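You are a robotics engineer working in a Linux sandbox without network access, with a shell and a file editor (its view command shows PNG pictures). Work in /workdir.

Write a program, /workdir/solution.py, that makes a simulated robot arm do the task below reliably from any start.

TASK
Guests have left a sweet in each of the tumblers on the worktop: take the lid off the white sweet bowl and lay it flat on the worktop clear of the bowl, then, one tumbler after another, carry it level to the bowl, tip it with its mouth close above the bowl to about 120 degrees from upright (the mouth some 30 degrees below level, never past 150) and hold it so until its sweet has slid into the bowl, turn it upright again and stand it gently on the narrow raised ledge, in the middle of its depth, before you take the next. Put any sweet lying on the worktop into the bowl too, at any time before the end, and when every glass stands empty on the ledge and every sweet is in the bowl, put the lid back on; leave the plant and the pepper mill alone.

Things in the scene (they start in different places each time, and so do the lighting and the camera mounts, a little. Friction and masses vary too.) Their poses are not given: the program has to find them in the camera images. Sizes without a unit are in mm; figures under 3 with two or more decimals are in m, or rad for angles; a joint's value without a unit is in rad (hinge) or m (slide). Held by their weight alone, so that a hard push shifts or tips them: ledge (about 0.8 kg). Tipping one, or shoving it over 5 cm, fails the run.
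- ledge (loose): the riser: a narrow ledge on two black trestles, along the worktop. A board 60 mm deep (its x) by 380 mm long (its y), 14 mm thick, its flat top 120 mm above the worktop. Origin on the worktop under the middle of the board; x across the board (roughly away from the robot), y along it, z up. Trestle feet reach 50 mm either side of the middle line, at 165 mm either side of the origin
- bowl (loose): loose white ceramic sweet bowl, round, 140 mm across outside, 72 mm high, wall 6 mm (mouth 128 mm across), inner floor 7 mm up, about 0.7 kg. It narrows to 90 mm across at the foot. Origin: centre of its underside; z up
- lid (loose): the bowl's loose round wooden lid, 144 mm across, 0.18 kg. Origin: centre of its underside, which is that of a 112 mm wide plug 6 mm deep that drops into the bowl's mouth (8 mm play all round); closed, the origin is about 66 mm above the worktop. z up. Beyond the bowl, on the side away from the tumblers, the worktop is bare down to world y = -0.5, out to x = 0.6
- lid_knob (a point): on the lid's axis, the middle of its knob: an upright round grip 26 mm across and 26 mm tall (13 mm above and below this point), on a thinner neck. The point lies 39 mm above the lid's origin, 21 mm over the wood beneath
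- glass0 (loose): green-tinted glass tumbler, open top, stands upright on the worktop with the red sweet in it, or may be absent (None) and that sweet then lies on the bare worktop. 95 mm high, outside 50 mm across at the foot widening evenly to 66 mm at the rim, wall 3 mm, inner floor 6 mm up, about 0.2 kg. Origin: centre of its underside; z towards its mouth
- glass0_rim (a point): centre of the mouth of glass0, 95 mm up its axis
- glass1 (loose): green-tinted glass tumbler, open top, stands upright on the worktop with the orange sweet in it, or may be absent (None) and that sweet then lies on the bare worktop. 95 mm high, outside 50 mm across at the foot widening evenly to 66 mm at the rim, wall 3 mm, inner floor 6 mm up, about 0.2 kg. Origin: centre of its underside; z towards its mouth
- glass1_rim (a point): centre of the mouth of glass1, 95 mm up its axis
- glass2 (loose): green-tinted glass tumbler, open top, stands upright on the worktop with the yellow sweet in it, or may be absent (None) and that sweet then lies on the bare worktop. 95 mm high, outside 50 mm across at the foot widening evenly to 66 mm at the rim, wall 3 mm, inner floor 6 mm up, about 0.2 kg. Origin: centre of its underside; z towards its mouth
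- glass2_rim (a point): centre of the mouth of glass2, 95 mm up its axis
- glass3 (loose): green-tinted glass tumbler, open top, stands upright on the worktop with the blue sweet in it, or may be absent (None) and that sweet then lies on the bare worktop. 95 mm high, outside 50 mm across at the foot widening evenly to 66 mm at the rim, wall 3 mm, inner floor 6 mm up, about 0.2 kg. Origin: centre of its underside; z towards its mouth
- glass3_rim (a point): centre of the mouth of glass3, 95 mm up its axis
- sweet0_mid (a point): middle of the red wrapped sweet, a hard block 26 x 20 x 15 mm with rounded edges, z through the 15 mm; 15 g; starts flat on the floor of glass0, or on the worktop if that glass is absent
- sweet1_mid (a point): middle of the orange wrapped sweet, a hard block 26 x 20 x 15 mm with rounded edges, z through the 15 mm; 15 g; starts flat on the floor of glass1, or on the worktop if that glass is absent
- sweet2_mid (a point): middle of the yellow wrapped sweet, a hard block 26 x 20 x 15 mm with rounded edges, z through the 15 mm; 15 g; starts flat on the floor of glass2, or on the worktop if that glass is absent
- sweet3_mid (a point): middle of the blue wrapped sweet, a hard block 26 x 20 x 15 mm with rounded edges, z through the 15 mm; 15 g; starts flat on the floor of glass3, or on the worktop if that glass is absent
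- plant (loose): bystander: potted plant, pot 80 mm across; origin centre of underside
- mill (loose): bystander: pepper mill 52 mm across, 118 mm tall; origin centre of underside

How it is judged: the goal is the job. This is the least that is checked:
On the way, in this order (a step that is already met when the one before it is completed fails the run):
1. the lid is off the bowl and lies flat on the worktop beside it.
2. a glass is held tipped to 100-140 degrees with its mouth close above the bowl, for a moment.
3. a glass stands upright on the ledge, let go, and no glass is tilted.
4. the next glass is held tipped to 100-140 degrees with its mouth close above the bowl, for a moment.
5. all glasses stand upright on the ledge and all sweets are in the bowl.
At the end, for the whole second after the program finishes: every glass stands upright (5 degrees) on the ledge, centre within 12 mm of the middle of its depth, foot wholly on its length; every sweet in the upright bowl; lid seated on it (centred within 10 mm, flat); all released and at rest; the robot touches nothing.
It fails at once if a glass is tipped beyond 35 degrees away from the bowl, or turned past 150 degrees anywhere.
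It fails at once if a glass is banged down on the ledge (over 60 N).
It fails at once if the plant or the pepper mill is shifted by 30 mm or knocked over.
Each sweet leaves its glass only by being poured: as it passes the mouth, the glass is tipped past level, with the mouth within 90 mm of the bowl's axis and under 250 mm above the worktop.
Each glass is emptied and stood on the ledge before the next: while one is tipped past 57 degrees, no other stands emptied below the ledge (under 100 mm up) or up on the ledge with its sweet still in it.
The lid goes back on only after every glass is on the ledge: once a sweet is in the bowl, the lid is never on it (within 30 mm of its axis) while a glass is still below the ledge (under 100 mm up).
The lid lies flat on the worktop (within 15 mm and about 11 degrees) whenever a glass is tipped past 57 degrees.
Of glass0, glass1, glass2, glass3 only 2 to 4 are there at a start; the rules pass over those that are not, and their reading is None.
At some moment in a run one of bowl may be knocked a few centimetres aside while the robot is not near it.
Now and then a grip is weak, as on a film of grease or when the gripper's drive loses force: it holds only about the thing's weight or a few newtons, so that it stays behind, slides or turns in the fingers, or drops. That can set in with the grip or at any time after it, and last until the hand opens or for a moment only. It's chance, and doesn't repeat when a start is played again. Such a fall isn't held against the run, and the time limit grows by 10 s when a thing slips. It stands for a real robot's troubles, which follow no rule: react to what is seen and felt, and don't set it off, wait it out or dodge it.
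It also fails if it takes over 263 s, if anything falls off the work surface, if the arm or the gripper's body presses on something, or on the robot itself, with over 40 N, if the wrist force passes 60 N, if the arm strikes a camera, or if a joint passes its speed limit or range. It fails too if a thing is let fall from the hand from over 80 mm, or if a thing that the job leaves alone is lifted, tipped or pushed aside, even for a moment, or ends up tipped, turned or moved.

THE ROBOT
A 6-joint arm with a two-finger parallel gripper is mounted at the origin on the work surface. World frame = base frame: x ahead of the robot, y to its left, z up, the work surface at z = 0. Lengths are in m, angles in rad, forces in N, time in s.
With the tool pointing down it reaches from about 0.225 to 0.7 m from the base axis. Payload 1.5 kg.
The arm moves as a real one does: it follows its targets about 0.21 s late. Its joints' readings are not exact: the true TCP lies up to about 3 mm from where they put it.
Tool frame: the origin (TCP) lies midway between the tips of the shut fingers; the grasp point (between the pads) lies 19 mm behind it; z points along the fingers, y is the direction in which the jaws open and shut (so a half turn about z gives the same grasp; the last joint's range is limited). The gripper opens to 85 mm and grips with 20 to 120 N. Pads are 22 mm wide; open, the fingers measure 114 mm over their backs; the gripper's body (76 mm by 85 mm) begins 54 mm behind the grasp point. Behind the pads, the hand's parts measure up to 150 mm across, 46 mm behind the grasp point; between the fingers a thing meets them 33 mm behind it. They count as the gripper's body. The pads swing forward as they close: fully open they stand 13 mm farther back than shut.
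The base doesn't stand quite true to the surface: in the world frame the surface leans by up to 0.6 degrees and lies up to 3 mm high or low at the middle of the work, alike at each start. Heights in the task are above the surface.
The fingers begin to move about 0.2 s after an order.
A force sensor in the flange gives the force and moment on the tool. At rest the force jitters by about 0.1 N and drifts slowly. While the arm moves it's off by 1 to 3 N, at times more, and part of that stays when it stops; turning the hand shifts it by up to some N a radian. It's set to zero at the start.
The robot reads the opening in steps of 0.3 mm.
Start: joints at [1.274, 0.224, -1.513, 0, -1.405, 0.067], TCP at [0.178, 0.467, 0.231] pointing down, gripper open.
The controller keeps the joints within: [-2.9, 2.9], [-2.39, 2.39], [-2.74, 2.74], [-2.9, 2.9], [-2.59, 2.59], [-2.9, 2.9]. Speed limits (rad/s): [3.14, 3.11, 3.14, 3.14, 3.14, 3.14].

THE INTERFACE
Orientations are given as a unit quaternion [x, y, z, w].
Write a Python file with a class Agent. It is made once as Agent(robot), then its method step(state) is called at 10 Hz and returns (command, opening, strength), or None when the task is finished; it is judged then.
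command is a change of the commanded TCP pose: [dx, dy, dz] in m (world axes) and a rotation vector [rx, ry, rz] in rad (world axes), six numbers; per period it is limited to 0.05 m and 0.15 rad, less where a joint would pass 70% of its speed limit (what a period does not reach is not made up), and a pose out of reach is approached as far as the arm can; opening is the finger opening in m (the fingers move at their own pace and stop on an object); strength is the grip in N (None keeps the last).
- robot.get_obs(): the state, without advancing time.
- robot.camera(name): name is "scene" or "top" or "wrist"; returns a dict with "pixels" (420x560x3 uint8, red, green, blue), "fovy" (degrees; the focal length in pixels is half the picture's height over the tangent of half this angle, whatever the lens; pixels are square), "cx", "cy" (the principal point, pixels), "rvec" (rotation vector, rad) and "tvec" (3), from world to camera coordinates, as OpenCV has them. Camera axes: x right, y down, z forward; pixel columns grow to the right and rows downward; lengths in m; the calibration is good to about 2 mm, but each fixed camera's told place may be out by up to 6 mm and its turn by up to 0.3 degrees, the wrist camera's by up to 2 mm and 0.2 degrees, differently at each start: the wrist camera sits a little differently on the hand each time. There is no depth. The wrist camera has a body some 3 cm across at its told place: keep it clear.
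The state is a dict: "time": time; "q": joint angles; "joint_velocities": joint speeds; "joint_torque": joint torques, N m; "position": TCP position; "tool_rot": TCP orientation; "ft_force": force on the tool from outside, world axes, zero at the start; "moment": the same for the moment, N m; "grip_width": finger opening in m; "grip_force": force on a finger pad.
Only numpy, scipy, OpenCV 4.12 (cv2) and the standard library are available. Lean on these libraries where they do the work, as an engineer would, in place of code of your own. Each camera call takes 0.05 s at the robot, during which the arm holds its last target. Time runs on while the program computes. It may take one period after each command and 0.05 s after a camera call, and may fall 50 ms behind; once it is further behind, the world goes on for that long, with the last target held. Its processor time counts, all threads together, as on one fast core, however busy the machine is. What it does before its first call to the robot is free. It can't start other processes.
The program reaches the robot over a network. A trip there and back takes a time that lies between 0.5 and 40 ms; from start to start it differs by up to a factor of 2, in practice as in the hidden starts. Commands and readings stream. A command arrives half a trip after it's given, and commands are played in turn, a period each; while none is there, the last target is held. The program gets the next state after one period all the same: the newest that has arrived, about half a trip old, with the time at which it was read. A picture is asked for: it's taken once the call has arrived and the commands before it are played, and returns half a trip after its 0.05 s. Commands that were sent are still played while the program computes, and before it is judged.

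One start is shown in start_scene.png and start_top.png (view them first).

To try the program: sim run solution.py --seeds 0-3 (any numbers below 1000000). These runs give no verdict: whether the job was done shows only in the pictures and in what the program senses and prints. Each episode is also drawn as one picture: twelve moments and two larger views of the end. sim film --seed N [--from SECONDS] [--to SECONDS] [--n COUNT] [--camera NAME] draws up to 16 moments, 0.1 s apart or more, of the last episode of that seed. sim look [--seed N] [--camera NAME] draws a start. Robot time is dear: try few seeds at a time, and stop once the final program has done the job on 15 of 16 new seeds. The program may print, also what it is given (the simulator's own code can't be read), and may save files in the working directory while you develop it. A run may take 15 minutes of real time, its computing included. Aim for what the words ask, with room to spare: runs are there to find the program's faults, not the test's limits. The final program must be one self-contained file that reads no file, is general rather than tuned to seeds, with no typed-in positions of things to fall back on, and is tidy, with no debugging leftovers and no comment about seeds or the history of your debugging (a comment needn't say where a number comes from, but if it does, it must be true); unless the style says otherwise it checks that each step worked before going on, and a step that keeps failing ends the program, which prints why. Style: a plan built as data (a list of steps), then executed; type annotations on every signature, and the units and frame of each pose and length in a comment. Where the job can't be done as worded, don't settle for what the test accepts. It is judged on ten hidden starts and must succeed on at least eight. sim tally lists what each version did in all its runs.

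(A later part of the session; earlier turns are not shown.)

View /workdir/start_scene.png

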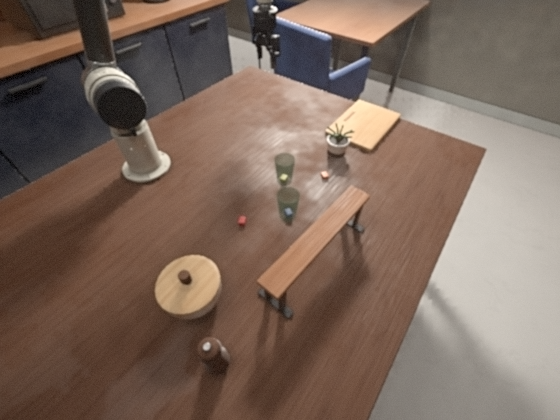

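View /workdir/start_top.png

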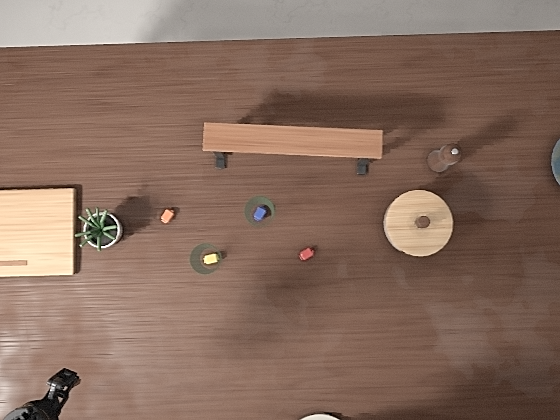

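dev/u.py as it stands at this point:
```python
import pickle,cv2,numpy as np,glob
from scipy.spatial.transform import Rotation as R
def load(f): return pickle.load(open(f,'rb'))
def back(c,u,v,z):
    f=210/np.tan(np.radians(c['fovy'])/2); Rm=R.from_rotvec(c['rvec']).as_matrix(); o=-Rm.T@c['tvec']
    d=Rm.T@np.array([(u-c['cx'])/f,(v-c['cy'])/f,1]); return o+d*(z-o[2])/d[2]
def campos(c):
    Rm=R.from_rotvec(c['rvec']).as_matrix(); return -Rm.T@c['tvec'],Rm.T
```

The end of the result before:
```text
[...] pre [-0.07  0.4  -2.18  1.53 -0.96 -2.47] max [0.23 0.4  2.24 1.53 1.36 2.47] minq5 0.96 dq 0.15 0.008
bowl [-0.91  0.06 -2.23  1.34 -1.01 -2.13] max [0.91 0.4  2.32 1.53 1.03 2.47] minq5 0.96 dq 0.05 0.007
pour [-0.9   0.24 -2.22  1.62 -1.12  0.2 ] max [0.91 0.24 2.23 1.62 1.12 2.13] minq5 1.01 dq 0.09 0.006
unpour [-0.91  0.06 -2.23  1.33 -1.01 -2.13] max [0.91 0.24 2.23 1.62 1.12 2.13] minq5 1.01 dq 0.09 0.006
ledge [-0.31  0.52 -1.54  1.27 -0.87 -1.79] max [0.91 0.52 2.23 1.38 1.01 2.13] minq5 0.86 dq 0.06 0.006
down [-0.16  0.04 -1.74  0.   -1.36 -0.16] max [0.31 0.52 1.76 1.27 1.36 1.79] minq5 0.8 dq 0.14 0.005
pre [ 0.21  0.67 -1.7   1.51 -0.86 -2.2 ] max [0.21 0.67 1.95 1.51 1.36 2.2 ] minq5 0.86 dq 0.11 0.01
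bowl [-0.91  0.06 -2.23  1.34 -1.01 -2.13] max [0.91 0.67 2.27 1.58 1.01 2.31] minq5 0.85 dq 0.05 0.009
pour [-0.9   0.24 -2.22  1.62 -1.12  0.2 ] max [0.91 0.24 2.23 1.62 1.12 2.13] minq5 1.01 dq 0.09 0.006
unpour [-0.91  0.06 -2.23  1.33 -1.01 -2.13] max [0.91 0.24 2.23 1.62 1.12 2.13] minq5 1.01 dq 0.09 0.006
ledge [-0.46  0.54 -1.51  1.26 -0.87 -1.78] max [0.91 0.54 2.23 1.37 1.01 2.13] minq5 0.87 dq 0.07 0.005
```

```bash
cd /workdir/dev; cat > e_tail.py <<'E'
import pickle
D=np.radians
def look_pose(point,dist,rot):
    cam=np.array([.077,-.006,-.142]); d=unit(np.array([-.2,0,.98]))
    return pose_with(cam+d*dist,point,rot)
class Agent:
    def __init__(s,robot):
        s.r=robot; s.g=None; s.log=[]; s.pics=[]; s.tag=''
    def snap(s,name,*cams):
        d={c:s.r.camera(c) for c in cams}; s.pics.append((name,s.a.state,d)); s.tag=name
        return [View(d[c]) for c in cams]
    def run(s):
        a=s.a
        v,=s.snap('start','top')
        lid=find_discs(v,v.pale,.084,.072,.3,.6)[0]; le=find_ledge(v)
        gl=[fit_outline(v,v.green,lambda p:glass_outline(at_height(p,0)),g[:2],5,.025) for g in find_discs(v,v.green,.095,.033,.08,.45)]
        gl=sorted([f.values for f in gl if f.support>.7],key=lambda p:p[1])
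        yield from a.move(look_pose(np.array([le[0],le[1],.12]),.38,hand(le[2],D(25)))); yield from a.settle()
        v,=s.snap('ledge','wrist'); F=fit_outline(v,v.pale,lambda p:ledge_outline(*p,.12),le,16,.1); print(le,F); le=F.values
        yield from a.move(look_pose(lid,.27,hand(azimuth(lid),D(0)))); yield from a.settle()
        v,=s.snap('lid','wrist'); F=fit_outline(v,v.pale,lambda p:circle(at_height(p,.084),.072),lid[:2],20,.1); print(lid,F); lid=F.values
        G=np.array([0,0,-.012]); rot=hand(azimuth(lid))
        P=pose_with(G,at_height(lid,.105),rot); a.opening=.06
        yield from a.move(P.backed(.05),P,speed=.15); yield from a.settle()
        s.snap('lidopen','wrist')
        yield from a.set_fingers(0,50); print('w',a.width,a.state['grip_force'])
        s.snap('lidgrip','wrist')
        Q=pose_with(G,np.array([lid[0]-.04,max(lid[1]-.21,-.42),.039+.012]),rot)
        yield from a.move(P.backed(.04),Pose(at_height(Q.position,P.position[2]+.04),rot),Q,speed=.2); yield from a.settle()
        s.snap('lidlow','wrist','scene','top')
        print((yield from a.touch_down(.025)),a.target.position[2]+.012-.039)
        yield from a.set_fingers(.06)
        yield from a.move(Q.backed(.12),look_pose(at_height(lid,.072),.27,rot)); yield from a.settle()
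        s.snap('bowl','wrist','scene','top')
        G=np.array([0,0,-.018])
        for g,sl in zip(gl[:2],(.15,.05)):
            g=at_height(g,.062); rot=hand(azimuth(g)+D(35),D(55)); P=pose_with(G,g,rot); a.opening=.085
            yield from a.move(P.backed(.08).moved(UP*.1),P.backed(.08)); yield from a.settle()
            v,=s.snap('pre','wrist'); F=fit_outline(v,v.green,lambda p:glass_outline(at_height(p,0)),g[:2],24,.025); print(g,F, fit_outline(v,v.green,lambda p:glass_outline(p),at_height(F.values,0),8,.025))
            g=at_height(F.values,.062);P=pose_with(G,g,rot)
            yield from a.move(P,speed=.12); yield from a.settle()
            s.snap('open','wrist')
            yield from a.set_fingers(0,50); print('w',a.width,a.state['grip_force'])
            s.snap('grip','wrist','scene')
            yield from a.move(P.moved(UP*.095),speed=.15); yield from a.settle()
            s.snap('lift','wrist','scene')
            y=azimuth(lid)+D(35); M=G+rot.inv().apply(UP*.033)
            path=[pose_with(M,at_height(lid,.19-.062*u),hand(y,D(55+17*u),D(150)*u)) for u in np.linspace(0,1,16)]
            yield from a.move(path[0],speed=.2); yield from a.settle()
            s.snap('over','wrist','scene','top')
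            yield from a.move(*path[1:]); yield from a.wait(.3)
            s.snap('tip0','wrist')
            yield from a.wait(1)
            s.snap('tip','wrist','scene','top')
            yield from a.move(*path[::-1]); yield from a.settle()
            s.snap('back','wrist','scene','top')
            l=at_height(le,.12+.062+.012)+heading(le[2]+np.pi/2)*sl; Q=pose_with(G,l,hand(azimuth(l)+D(35),D(55)))
            yield from a.move(path[0].moved(UP*.06),Q.moved(UP*.02-heading(le[2])*.09),Q.moved(UP*.02),Q,speed=.22); yield from a.settle()
            s.snap('aboveledge','wrist','scene','top')
            print((yield from a.touch_down(.025)),a.target.position[2]-Q.position[2]+.012)
            yield from a.set_fingers(.085)
            yield from a.move(a.target.backed(.08),speed=.15); yield from a.settle()
            s.snap('placed','wrist','scene','top')
    def step(s,st):
        if s.g is None: s.a=Arm(st); s.g=s.run()
        s.a.state=st
        try: c=next(s.g)
        except StopIteration:
            pickle.dump((s.log,s.pics),open('/workdir/dev/e1.pkl','wb')); return None
        s.log.append((s.tag,st,s.a.target.position)); return c
E
cat v.py e_tail.py > e1.py; cd ..; time sim run dev/e1.py --seeds 1
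```

```text
seed 1: ran (65.38 s, 0.18 s of it while the program computed)
  peaks (forces smoothed over 0.04 s; joint_speed as a share of its limit): {'wrist_N': 18.42, 'joint_speed': 0.49}
  printed:
    [0.666      0.097      0.10471976] Fit(values=array([0.67037329, 0.08530114, 0.11759935]), support=0.96875)
    [ 0.447 -0.2    0.084] Fit(values=array([ 0.45032297, -0.21132078]), support=1.0)
    w 0.024637 48.66397440433502
    True 0.002276951708498051
    [0.43125639 0.03939172 0.062     ] Fit(values=array([0.43340276, 0.03113716]), support=0.7708333333333334) Fit(values=array([ 4.33496204e-01,  3.12568504e-02, -2.05630742e-04]), support=0.8229166666666666)
    w 0.059683999999999994 53.075898992683506
    True -0.0018299196835706959
    [0.51372882 0.12634535 0.062     ] Fit(values=array([0.51654658, 0.11817667]), support=0.90625) Fit(values=array([ 0.51723204,  0.11909136, -0.00133993]), support=0.8958333333333334)
    w 0.059683999999999994 53.41687830114097
    True -6.515235684243989e-05
seed 1 drawn, picture: /workdir/pics/film_18_1.png
1 run

real	0m59.457s
user	0m0.032s
sys	0m0.004s
```

```bash
cd /workdir/dev; cat > show.py <<'E'
import sys
from u import *
def sheet(ims,out,cols=4):
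    ims=list(ims)
    while len(ims)%cols: ims.append(np.zeros_like(ims[0]))
    cv2.imwrite(out,np.vstack([np.hstack(ims[i:i+cols]) for i in range(0,len(ims),cols)]))
def lab(px,t):
    im=np.ascontiguousarray(px[:,:,::-1]); cv2.putText(im,t,(5,18),0,.6,(0,255,255),2); return im
if __name__=='__main__':
    log,pics=load(sys.argv[1])
    sheet([lab(d['wrist']['pixels'],n) for n,st,d in pics if 'wrist' in d][:16],'a.png')
    sheet([lab(d[c]['pixels'],n) for n,st,d in pics for c in ('scene','top') if c in d and n in('bowl','over','tip','aboveledge','placed','back')][:12],'b.png')
E
python3 show.py e1.pkl
```

View /workdir/dev/a.png

View /workdir/dev/b.png

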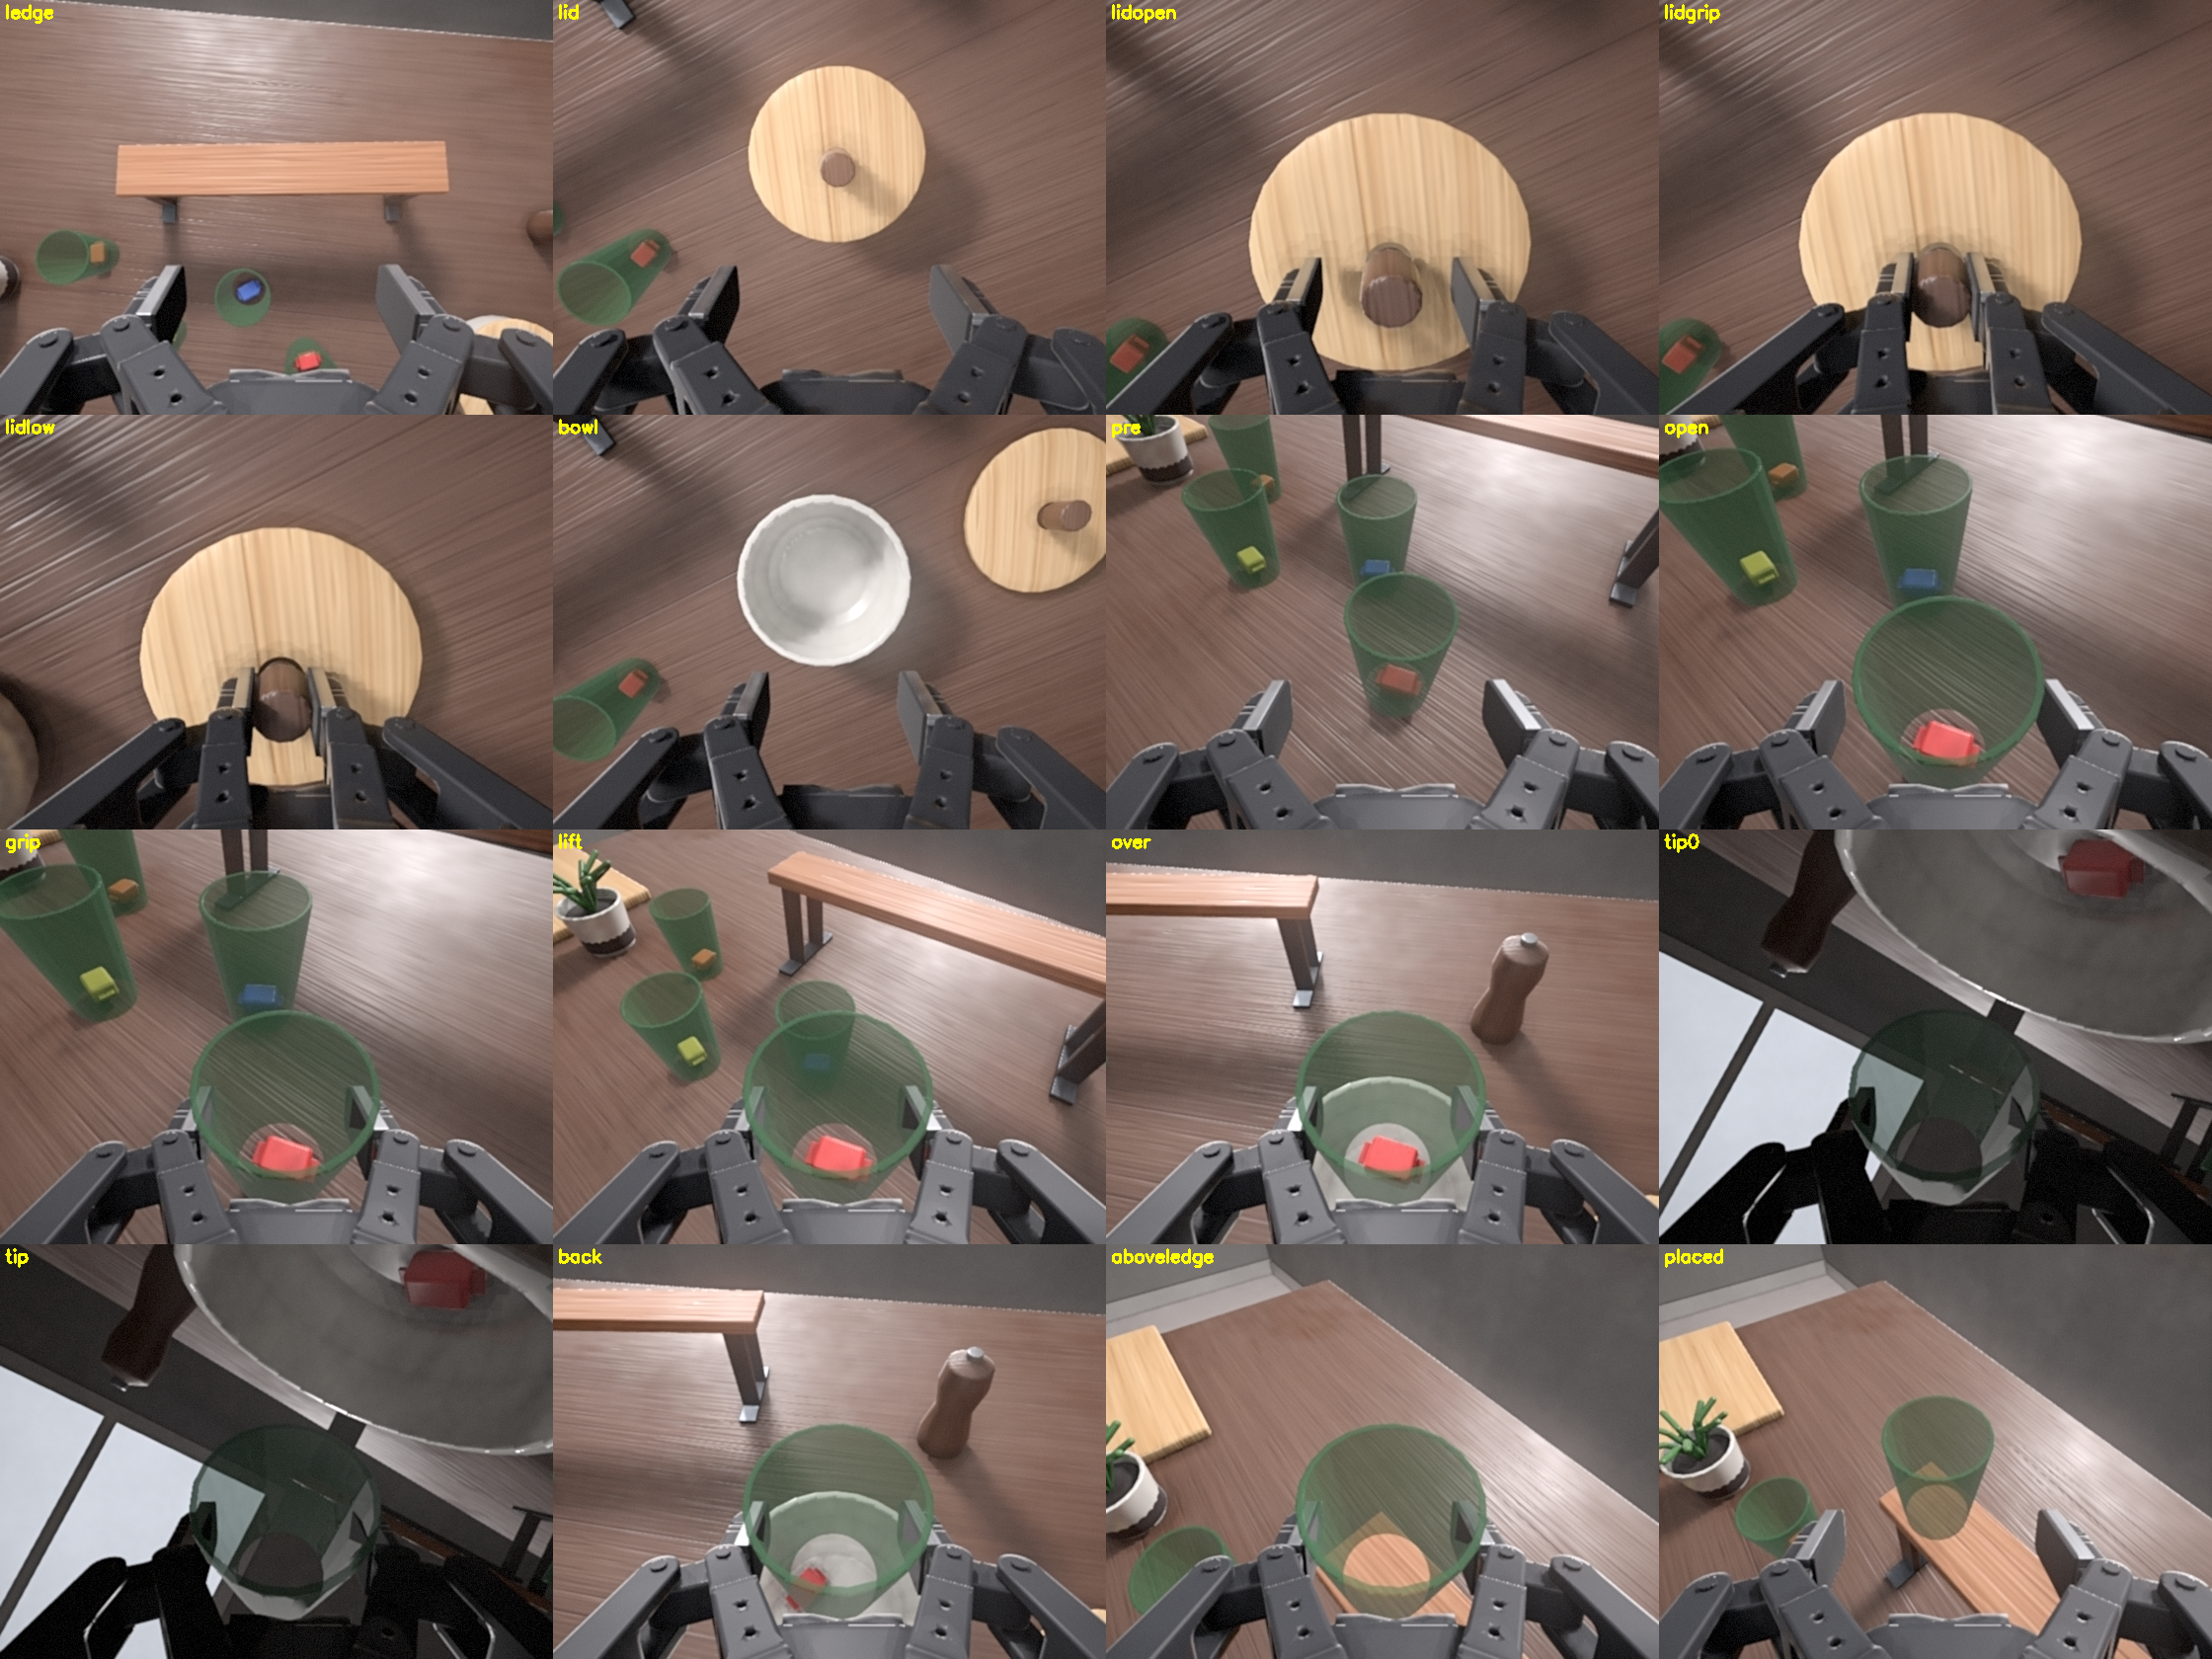

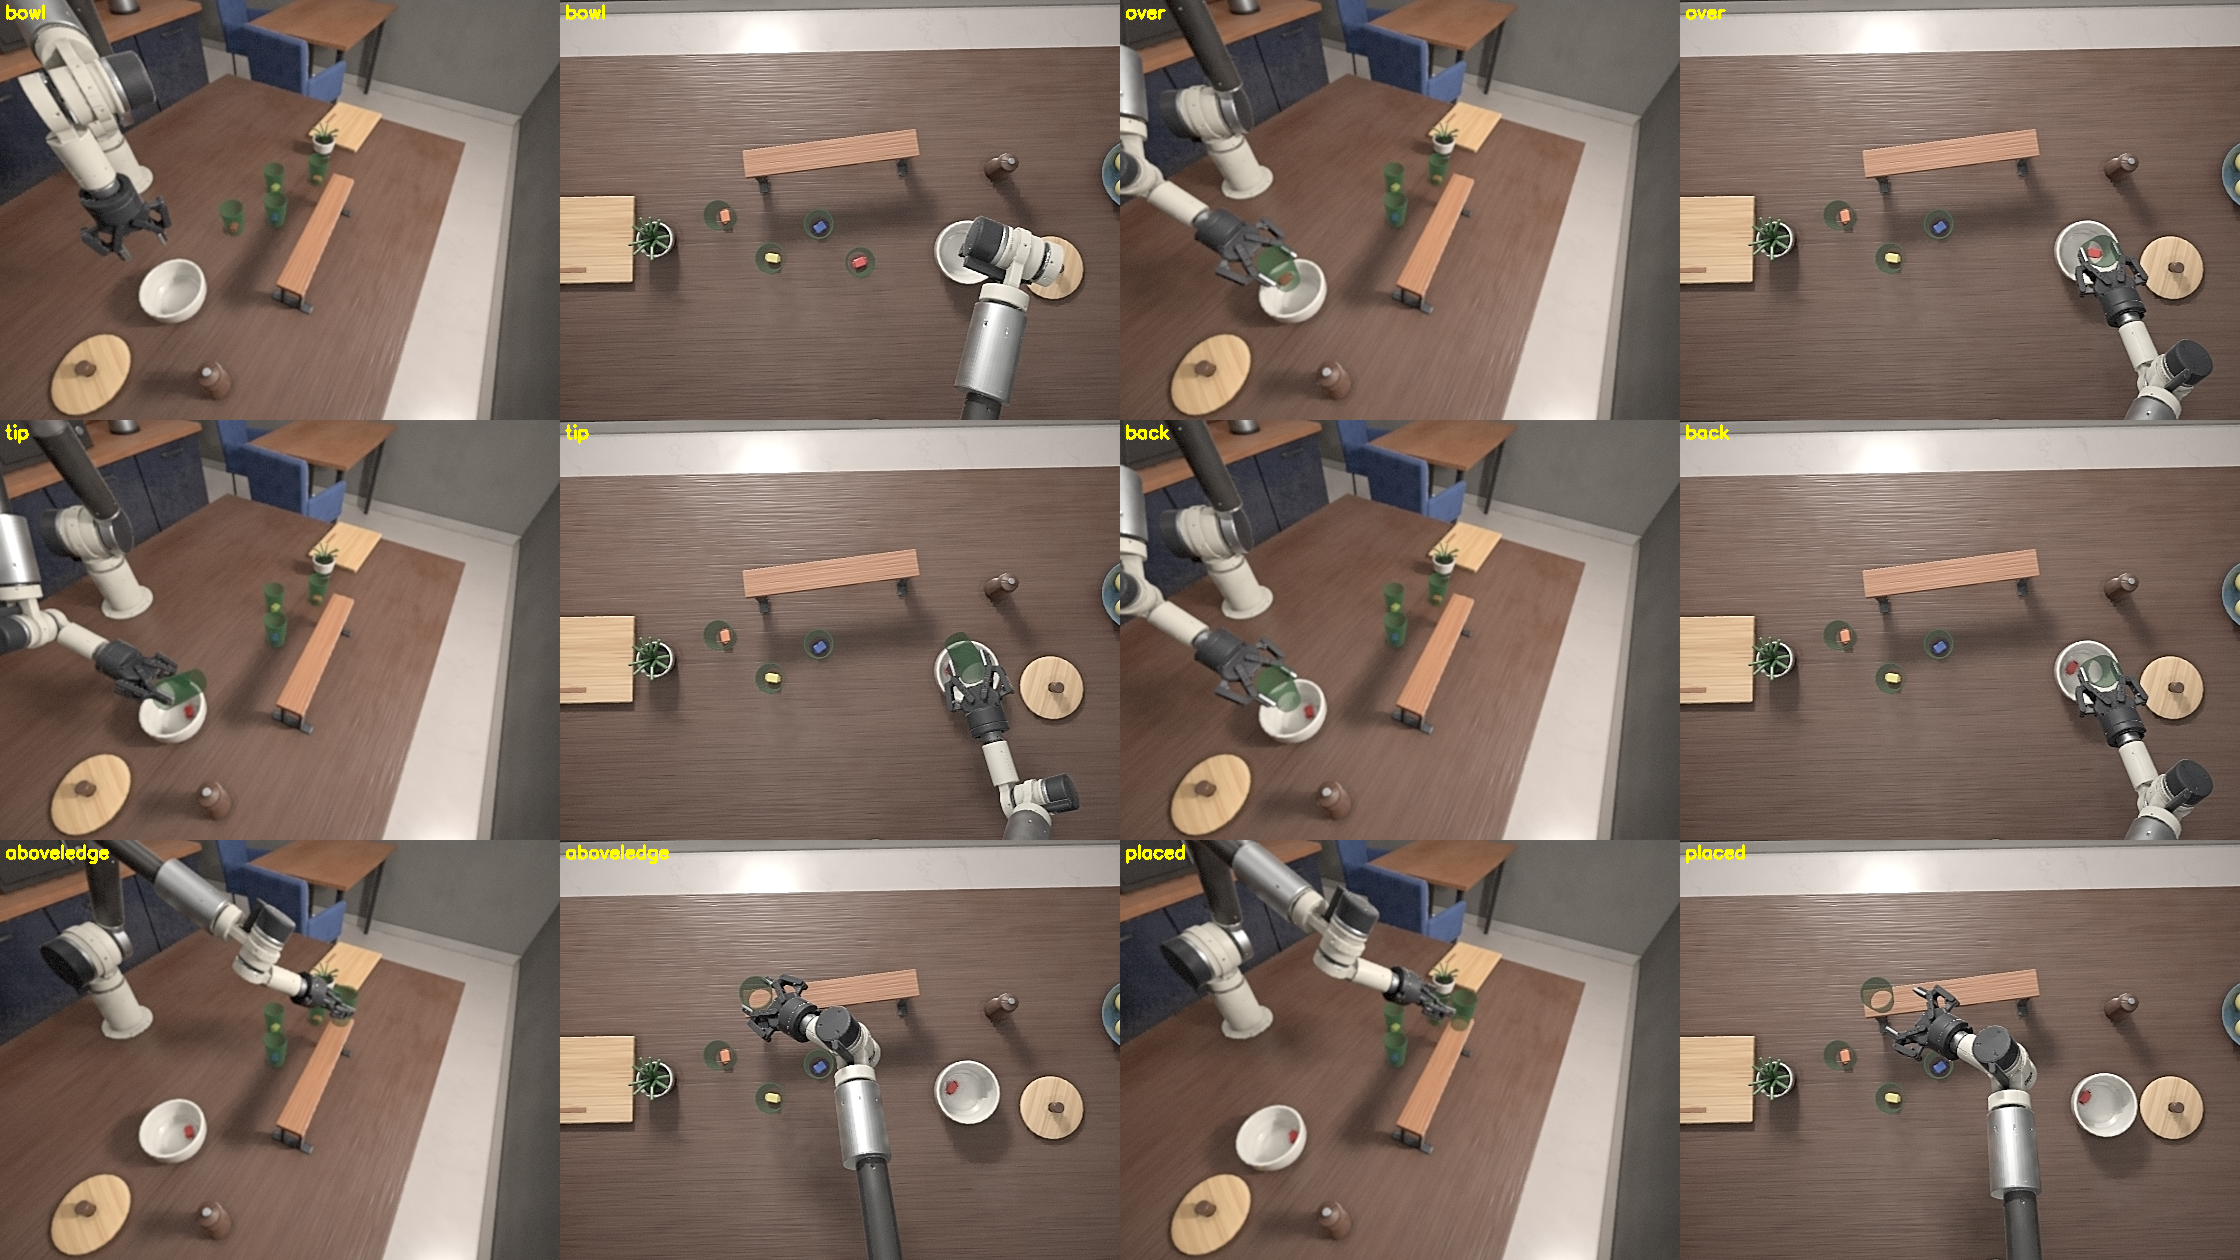

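```bash
cd /workdir/dev; python3 - <<'E'
from u import *
np.set_printoptions(precision=2,suppress=True,linewidth=200)
log,pics=load('e1.pkl')
for i,(t,s,p) in enumerate(log):
    if 7.3<s['time']<40 and (i%3==0 or t in('lidlow','aboveledge')): print(t,round(s['time'],1),(s['position']*1000).round(1),round(p[2]*1000,1),s['ft_force'],round(s['grip_width']*1000,1),round(s['grip_force'],1))
E
```

```text
lidopen 7.3 [ 450.5 -211.1   93.7] 93.0 [-4.99  1.52  0.46] 49.3 0.0
lidgrip 7.6 [ 450.6 -211.2   93.8] 94.0 [-4.63  2.98 11.74] 24.6 48.7
lidgrip 8.0 [ 450.6 -211.2   93.8] 122.9 [-4.61  3.13 11.81] 24.6 48.7
lidgrip 8.3 [ 448.6 -212.8  116.6] 133.0 [-5.53  2.58 -1.64] 24.6 49.1
lidgrip 8.6 [ 443.4 -254.5  136.4] 133.0 [-5.37  3.08 -2.22] 24.6 49.1
lidgrip 8.9 [ 432.2 -310.4  136.9] 133.0 [-6.24  1.12 -2.78] 24.6 49.1
lidgrip 9.2 [ 421.2 -367.2  137.2] 125.6 [-5.11  1.95 -0.8 ] 24.6 49.1
lidgrip 9.5 [ 410.7 -413.3  126.7] 68.9 [-6.12  1.47 -0.15] 24.6 49.1
lidgrip 9.8 [ 412.  -421.2   77.5] 40.0 [-4.82  0.83 -0.61] 24.6 49.1
lidgrip 10.1 [ 410.6 -420.2   44.5] 39.0 [-5.3   1.26 -1.11] 24.6 49.1
lidlow 10.4 [ 410.5 -420.2   40.4] 39.0 [-4.88  1.13 -1.17] 24.6 49.1
lidlow 10.7 [ 410.3 -420.    39.8] 39.0 [-4.72  1.37 -1.14] 24.6 49.1
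lidlow 10.8 [ 410.3 -420.    39.7] 39.0 [-4.77  1.25 -1.21] 24.6 49.1
lidlow 10.9 [ 410.3 -419.9   39.6] 37.8 [-4.56  1.3  -0.98] 24.6 49.1
lidlow 11.0 [ 410.4 -419.8   39.6] 36.6 [-4.8   1.09 -1.53] 24.6 49.1
lidlow 11.1 [ 410.4 -419.7   39.3] 35.4 [-5.09  1.55 -1.47] 24.6 49.1
lidlow 11.2 [ 410.5 -419.8   38.5] 34.2 [-4.95  1.08 -1.22] 24.6 49.1
lidlow 11.3 [ 410.4 -419.8   37.3] 33.0 [-5.19  0.89 -1.74] 24.6 49.1
lidlow 11.4 [ 410.4 -419.8   36.1] 31.8 [-4.74  1.06 -1.32] 24.6 49.1
lidlow 11.5 [ 410.4 -419.8   35. ] 30.6 [-4.8   0.89 -1.25] 24.6 49.1
lidlow 11.6 [ 410.4 -419.8   33.8] 29.4 [-5.12  1.39 -1.43] 24.6 49.1
lidlow 11.7 [ 410.4 -419.8   32.6] 28.2 [-5.37  0.86 -1.78] 24.6 49.1
lidlow 11.8 [ 410.4 -419.8   31.4] 27.0 [-5.41  1.07 -1.82] 24.6 49.1
lidlow 11.9 [ 410.4 -419.8   30.2] 25.8 [-5.23  1.03 -1.32] 24.6 49.1
lidlow 12.0 [ 410.5 -419.8   29.9] 29.3 [-5.61  2.92  9.82] 24.6 50.2
lidlow 12.1 [ 410.7 -420.    29.8] 29.3 [-8.07  4.37 18.05] 24.6 51.1
lidlow 12.2 [ 410.7 -420.    29.8] 29.3 [-8.1   4.45 18.05] 24.6 51.1
lidlow 12.3 [ 410.7 -420.    29.8] 29.3 [-8.17  4.56 18.36] 24.6 51.1
lidlow 12.4 [ 410.5 -419.9   29.4] 29.3 [-5.66  1.07 -0.02] 35.4 0.0
lidlow 12.5 [ 410.6 -419.9   29.5] 29.3 [-5.26  1.32  0.95] 50.3 0.0
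lidlow 12.6 [ 410.6 -419.9   29.5] 29.3 [-5.34  1.21  1.09] 60.0 0.0
lidlow 12.7 [ 410.6 -419.9   29.5] 30.8 [-5.43  1.38  1.16] 60.0 0.0
lidlow 12.8 [ 410.6 -419.9   29.5] 37.4 [-5.36  1.44  1.08] 60.0 0.0
lidlow 12.9 [ 410.6 -419.9   29.5] 51.9 [-5.36  1.52  1.04] 60.0 0.0
lidlow 13.0 [ 410.2 -419.5   29.5] 74.1 [-5.05  0.14  0.73] 60.0 0.0
lidlow 13.1 [ 407.7 -417.3   33.8] 101.4 [-5.78  1.95 -1.23] 60.0 0.0
lidlow 13.2 [ 407.6 -417.2   48. ] 130.3 [-5.68  1.81 -0.11] 60.0 0.0
lidlow 13.3 [ 408.9 -418.4   69.7] 159.0 [-4.83  2.24 -0.51] 60.0 0.0
lidlow 13.4 [ 409.3 -418.7   94.6] 163.8 [-5.16  0.42 -0.85] 60.0 0.0
lidlow 13.5 [ 409.6 -419.   122. ] 168.5 [-5.61  1.47  0.26] 60.0 0.0
lidlow 13.6 [ 409.8 -415.2  145.1] 173.2 [-5.79 -0.79 -0.49] 60.0 0.0
lidlow 13.7 [ 412.8 -398.3  160.3] 178.0 [-5.3  -0.36 -0.94] 60.0 0.0
lidlow 13.8 [ 414.7 -372.5  167.8] 182.7 [-4.48 -0.73 -0.29] 60.0 0.0
lidlow 13.9 [ 416.8 -344.7  173.5] 187.2 [-4.9   0.93 -0.23] 60.0 0.0
lidlow 14.0 [ 419.1 -316.4  178.8] 190.8 [-5.34  0.55 -0.06] 60.0 0.0
lidlow 14.1 [ 421.8 -288.6  183.7] 193.2 [-5.48  0.97  0.13] 60.0 0.0
lidlow 14.2 [ 424.3 -262.7  188.2] 194.3 [-4.65  1.4   1.22] 60.0 0.0
lidlow 14.3 [ 425.9 -240.9  192. ] 194.5 [-5.08  1.14 -0.34] 60.0 0.0
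lidlow 14.4 [ 427.  -225.4  194.5] 194.5 [-5.45  1.71  0.72] 60.0 0.0
lidlow 14.5 [ 427.2 -215.6  195.3] 194.5 [-5.72  2.21 -0.8 ] 60.0 0.0
lidlow 14.6 [ 427.2 -210.7  195.3] 194.5 [-4.59  1.75 -0.31] 60.0 0.0
lidlow 14.7 [ 427.2 -208.6  195.2] 194.5 [-4.74  1.19  0.08] 60.0 0.0
bowl 14.8 [ 427.2 -207.7  195.1] 194.6 [-5.08  0.99  0.04] 60.0 0.0
bowl 15.3 [ 424.9 -204.6  194.9] 194.9 [-5.66  1.24 -0.51] 70.4 0.0
bowl 15.6 [ 422.2 -181.1  194.6] 195.6 [-5.56 -0.41 -0.5 ] 85.0 0.0
bowl 15.9 [ 415.  -131.2  195.4] 196.3 [-4.95 -0.06 -2.71] 85.0 0.0
bowl 16.2 [406.3 -82.  195.8] 196.9 [-5.25 -0.71 -1.49] 85.0 0.0
bowl 16.5 [400.  -38.9 196.3] 196.5 [-4.01 -1.7  -2.69] 85.0 0.0
bowl 16.8 [394.7   0.7 191.7] 119.7 [-3.25 -1.14 -1.01] 85.0 0.0
bowl 17.1 [393.4   9.6 131.1] 97.6 [-2.89 -0.61 -3.25] 85.0 0.0
bowl 17.4 [392.8   9.3 102.8] 97.6 [-2.47 -1.69 -2.88] 85.0 0.0
bowl 17.7 [392.6   7.3  98.9] 97.6 [-2.62 -0.59 -2.93] 85.0 0.0
pre 18.1 [392.6   6.9  98. ] 92.4 [-2.75 -0.36 -2.16] 85.0 0.0
pre 18.4 [396.5  10.8  91.3] 74.6 [-3.19 -1.58 -2.55] 85.0 0.0
pre 18.7 [417.   23.1  76.1] 56.8 [-2.14 -2.   -2.51] 85.0 0.0
pre 19.0 [436.3  36.1  58.6] 51.7 [-2.68 -1.63 -2.92] 85.0 0.0
pre 19.3 [444.   40.6  52.6] 51.7 [-2.72 -1.84 -2.66] 85.0 0.0
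open 19.6 [444.8  40.8  52.3] 51.7 [-2.64 -1.86 -2.91] 85.0 0.0
open 19.9 [444.9  40.9  52.4] 51.7 [-5.59 -3.33  0.6 ] 61.1 6.3
grip 20.4 [445.5  40.7  52.7] 55.5 [-2.9  -2.05 -1.07] 59.7 53.1
grip 20.7 [444.4  40.7  54.5] 85.6 [-3.01 -2.08 -6.14] 59.7 53.8
grip 21.0 [447.   38.4  83.3] 125.6 [-2.61 -1.67 -5.92] 59.7 53.8
grip 21.3 [445.3  39.2 120.2] 145.9 [-2.67 -0.38 -6.13] 59.7 53.8
grip 21.6 [444.3  40.3 142.2] 146.7 [-2.27 -1.77 -5.3 ] 59.7 53.8
lift 21.9 [444.6  40.7 146.3] 146.7 [-2.75 -1.38 -5.45] 59.7 53.8
lift 22.3 [444.7  40.7 147.2] 146.7 [-2.63 -0.91 -5.73] 59.7 53.9
lift 22.6 [447.8  12.7 148.9] 146.7 [-2.45  0.28 -4.46] 59.7 53.8
lift 22.9 [451.8 -40.4 149.9] 146.7 [-2.73 -0.2  -5.63] 59.7 53.8
lift 23.2 [455.6 -96.6 149.8] 146.7 [-2.81 -0.39 -5.42] 59.7 53.9
lift 23.5 [ 461.  -155.5  148.2] 146.7 [-4.47 -1.61 -6.41] 59.7 53.8
lift 23.8 [ 464.2 -198.4  147.2] 146.7 [-4.5  -1.01 -5.09] 59.7 53.9
over 24.1 [ 464.9 -207.7  147.2] 146.5 [-5.22 -0.03 -5.9 ] 59.7 53.8
over 24.6 [ 465.4 -208.7  147.5] 143.0 [-5.03  0.   -5.78] 59.7 53.8
over 24.9 [ 467.7 -208.   146.8] 138.2 [-4.87  0.04 -6.19] 59.7 53.8
over 25.2 [ 469.1 -199.8  141.4] 136.1 [-5.67  0.33 -6.35] 59.7 53.9
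over 25.5 [ 472.2 -191.8  138.7] 136.1 [-6.08  1.25 -7.74] 59.7 54.0
over 25.8 [ 476.3 -186.2  138.3] 137.5 [-7.11  3.02 -7.96] 59.7 54.0
over 26.1 [ 480.8 -183.7  139.3] 139.1 [-5.47  4.34 -7.28] 59.7 54.0
over 26.4 [ 484.4 -183.8  139.7] 139.7 [-6.64  5.25 -6.97] 59.7 54.1
over 26.7 [ 486.4 -185.6  137.9] 139.0 [-6.62  6.61 -4.49] 59.7 54.0
over 27.0 [ 488.7 -190.7  137.1] 138.9 [-5.63  7.66 -3.93] 59.7 54.4
tip0 27.3 [ 489.6 -191.   138.6] 138.9 [-5.38  6.78 -4.9 ] 59.7 53.3
tip0 27.6 [ 489.8 -190.6  139.3] 138.9 [-5.63  6.65 -4.97] 59.7 53.3
tip0 27.9 [ 489.8 -190.5  139.4] 138.9 [-5.65  6.8  -4.81] 59.7 53.3
tip0 28.2 [ 489.8 -190.5  139.4] 138.9 [-5.59  6.67 -4.69] 59.7 53.3
tip 28.8 [ 489.9 -190.5  139.4] 139.2 [-5.24  6.65 -4.61] 59.7 53.3
tip 29.1 [ 489.9 -191.8  140.8] 139.7 [-4.58  6.84 -5.39] 59.7 53.3
tip 29.4 [ 488.1 -188.   142.5] 138.6 [-5.25  5.94 -5.46] 59.7 53.4
tip 29.6 [ 484.4 -184.1  141.7] 137.0 [-5.65  5.05 -6.52] 59.7 53.4
tip 29.9 [ 479.8 -183.1  139.9] 135.9 [-4.86  4.44 -7.2 ] 59.7 53.5
tip 30.2 [ 473.  -183.   135.8] 136.5 [-6.59  4.08 -6.65] 59.7 53.6
tip 30.6 [ 468.8 -188.6  136. ] 139.6 [-6.1   2.03 -7.42] 59.7 53.6
tip 30.9 [ 465.8 -196.6  138.6] 144.8 [-6.32  0.77 -6.63] 59.7 53.7
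tip 31.1 [ 464.4 -205.   143.4] 146.7 [-5.56  0.74 -6.27] 59.7 53.7
tip 31.4 [ 464.3 -208.5  145.9] 146.7 [-5.4  -0.42 -5.18] 59.7 53.7
back 31.8 [ 464.9 -208.3  147.1] 147.8 [-5.55 -0.22 -5.65] 59.7 53.7
back 32.2 [ 464.8 -208.7  148.9] 180.3 [-5.17 -0.77 -5.8 ] 59.7 53.7
back 32.5 [ 465.  -210.4  178.5] 206.4 [-5.03 -0.8  -5.93] 59.7 53.7
back 32.8 [ 476.  -179.1  209.4] 206.0 [-4.77 -1.8  -3.81] 59.7 53.8
back 33.1 [ 490.8 -115.5  211.2] 205.6 [-4.9  -1.12 -5.12] 59.7 53.7
back 33.4 [504.4 -52.  210.5] 205.2 [-3.95 -1.53 -4.71] 59.7 53.7
back 33.7 [517.6  11.8 209. ] 204.7 [-4.12 -1.21 -5.45] 59.7 53.7
back 34.0 [532.8  74.7 208.9] 204.3 [-3.65 -2.53 -6.13] 59.7 53.7
back 34.3 [548.  137.7 208.9] 203.9 [-2.47 -2.58 -5.67] 59.7 53.7
back 34.6 [563.8 201.3 209.8] 203.7 [-2.06 -1.75 -4.13] 59.7 53.7
back 34.9 [604.3 236.7 210.7] 200.6 [-2.14 -2.16 -4.43] 59.7 53.7
back 35.2 [655.3 245.  205.7] 183.7 [-1.4  -1.67 -4.79] 59.7 53.7
back 35.5 [659.2 247.8 186.3] 183.7 [-1.32 -1.38 -5.08] 59.7 53.7
aboveledge 35.7 [660.5 247.8 185.1] 183.7 [-1.82 -1.34 -4.76] 59.7 53.7
aboveledge 36.0 [660.8 247.8 184.4] 183.7 [-1.87 -1.3  -4.25] 59.7 53.7
aboveledge 36.1 [660.9 247.8 184.3] 183.7 [-1.91 -1.21 -4.25] 59.7 53.7
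aboveledge 36.2 [660.9 247.7 184.3] 182.5 [-1.9  -1.24 -4.35] 59.7 53.7
aboveledge 36.3 [661.  247.6 184.3] 181.3 [-1.99 -1.64 -4.59] 59.7 53.7
aboveledge 36.4 [661.2 247.1 184.1] 180.1 [-1.75 -1.74 -4.58] 59.7 53.7
aboveledge 36.5 [661.6 246.8 183.5] 178.9 [-1.57 -1.25 -5.09] 59.7 53.7
aboveledge 36.6 [661.9 246.6 182.7] 177.7 [-1.83 -1.36 -4.99] 59.7 53.7
aboveledge 36.7 [662.2 246.6 181.8] 176.5 [-1.62 -1.56 -4.58] 59.7 53.7
aboveledge 36.8 [662.4 246.6 181. ] 175.3 [-1.83 -1.94 -4.76] 59.7 53.7
aboveledge 36.9 [662.7 246.7 180.1] 174.1 [-1.58 -1.61 -4.36] 59.7 53.7
aboveledge 37.0 [662.9 246.7 179.3] 172.9 [-1.5  -2.09 -4.37] 59.7 53.7
aboveledge 37.1 [663.  246.7 178.2] 171.7 [-1.56 -1.47 -4.89] 59.7 53.7
aboveledge 37.2 [662.3 246.6 176. ] 170.5 [-1.77 -1.68 -4.98] 59.7 53.7
aboveledge 37.3 [661.8 246.6 174.2] 169.3 [-1.42 -1.21 -4.78] 59.7 53.7
aboveledge 37.4 [661.7 246.6 172.8] 168.1 [-1.02 -1.15 -4.72] 59.7 53.7
aboveledge 37.5 [661.6 246.6 171.5] 166.9 [-1.17 -1.3  -4.58] 59.7 53.7
aboveledge 37.6 [661.6 246.6 170.4] 169.8 [-1.11 -0.98 -1.68] 59.7 53.6
aboveledge 37.7 [661.9 247.  170.3] 169.8 [-1.8  -0.68  1.91] 59.7 53.3
aboveledge 37.8 [661.9 247.1 170.3] 169.8 [-2.05 -1.13  2.96] 59.7 53.2
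aboveledge 37.9 [661.9 247.1 170.3] 169.8 [-1.95 -0.93  2.85] 59.7 53.2
aboveledge 38.0 [661.9 247.1 170.1] 169.8 [-1.48 -1.54 -2.88] 70.1 0.0
aboveledge 38.1 [661.8 246.9 169.9] 169.8 [-1.09 -1.38 -2.5 ] 83.3 0.0
aboveledge 38.2 [661.7 246.7 169.7] 169.8 [-0.77 -1.2  -2.71] 85.0 0.0
aboveledge 38.3 [661.6 246.6 169.5] 170.3 [-0.91 -1.46 -2.55] 85.0 0.0
aboveledge 38.4 [661.6 246.5 169.4] 172.0 [-0.78 -1.8  -2.6 ] 85.0 0.0
aboveledge 38.5 [661.4 246.4 169.2] 175.8 [-0.68 -1.44 -2.51] 85.0 0.0
aboveledge 38.6 [660.7 245.5 168.4] 181.7 [-0.53 -1.02 -2.94] 85.0 0.0
aboveledge 38.7 [660.1 242.5 170.4] 189.0 [-0.94 -0.93 -2.56] 85.0 0.0
aboveledge 38.8 [656.8 238.7 175.1] 196.6 [-1.07 -1.17 -3.28] 85.0 0.0
aboveledge 38.9 [652.3 232.7 181.2] 203.8 [-1.03 -0.32 -3.44] 85.0 0.0
aboveledge 39.0 [646.8 225.  188.4] 209.7 [-1.79  0.33 -2.87] 85.0 0.0
aboveledge 39.1 [640.9 216.6 196. ] 213.6 [-1.72 -0.76 -3.29] 85.0 0.0
aboveledge 39.2 [635.3 208.6 203.1] 215.3 [-1.67 -0.27 -2.89] 85.0 0.0
aboveledge 39.3 [630.5 202.  209. ] 215.7 [-1.97 -0.27 -2.83] 85.0 0.0
aboveledge 39.4 [627.2 197.3 213. ] 215.7 [-1.75 -1.08 -2.93] 85.0 0.0
aboveledge 39.5 [625.2 194.8 215.1] 215.7 [-1.25 -1.14 -2.25] 85.0 0.0
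aboveledge 39.6 [624.2 193.7 215.8] 215.7 [-0.78 -1.01 -2.68] 85.0 0.0
```

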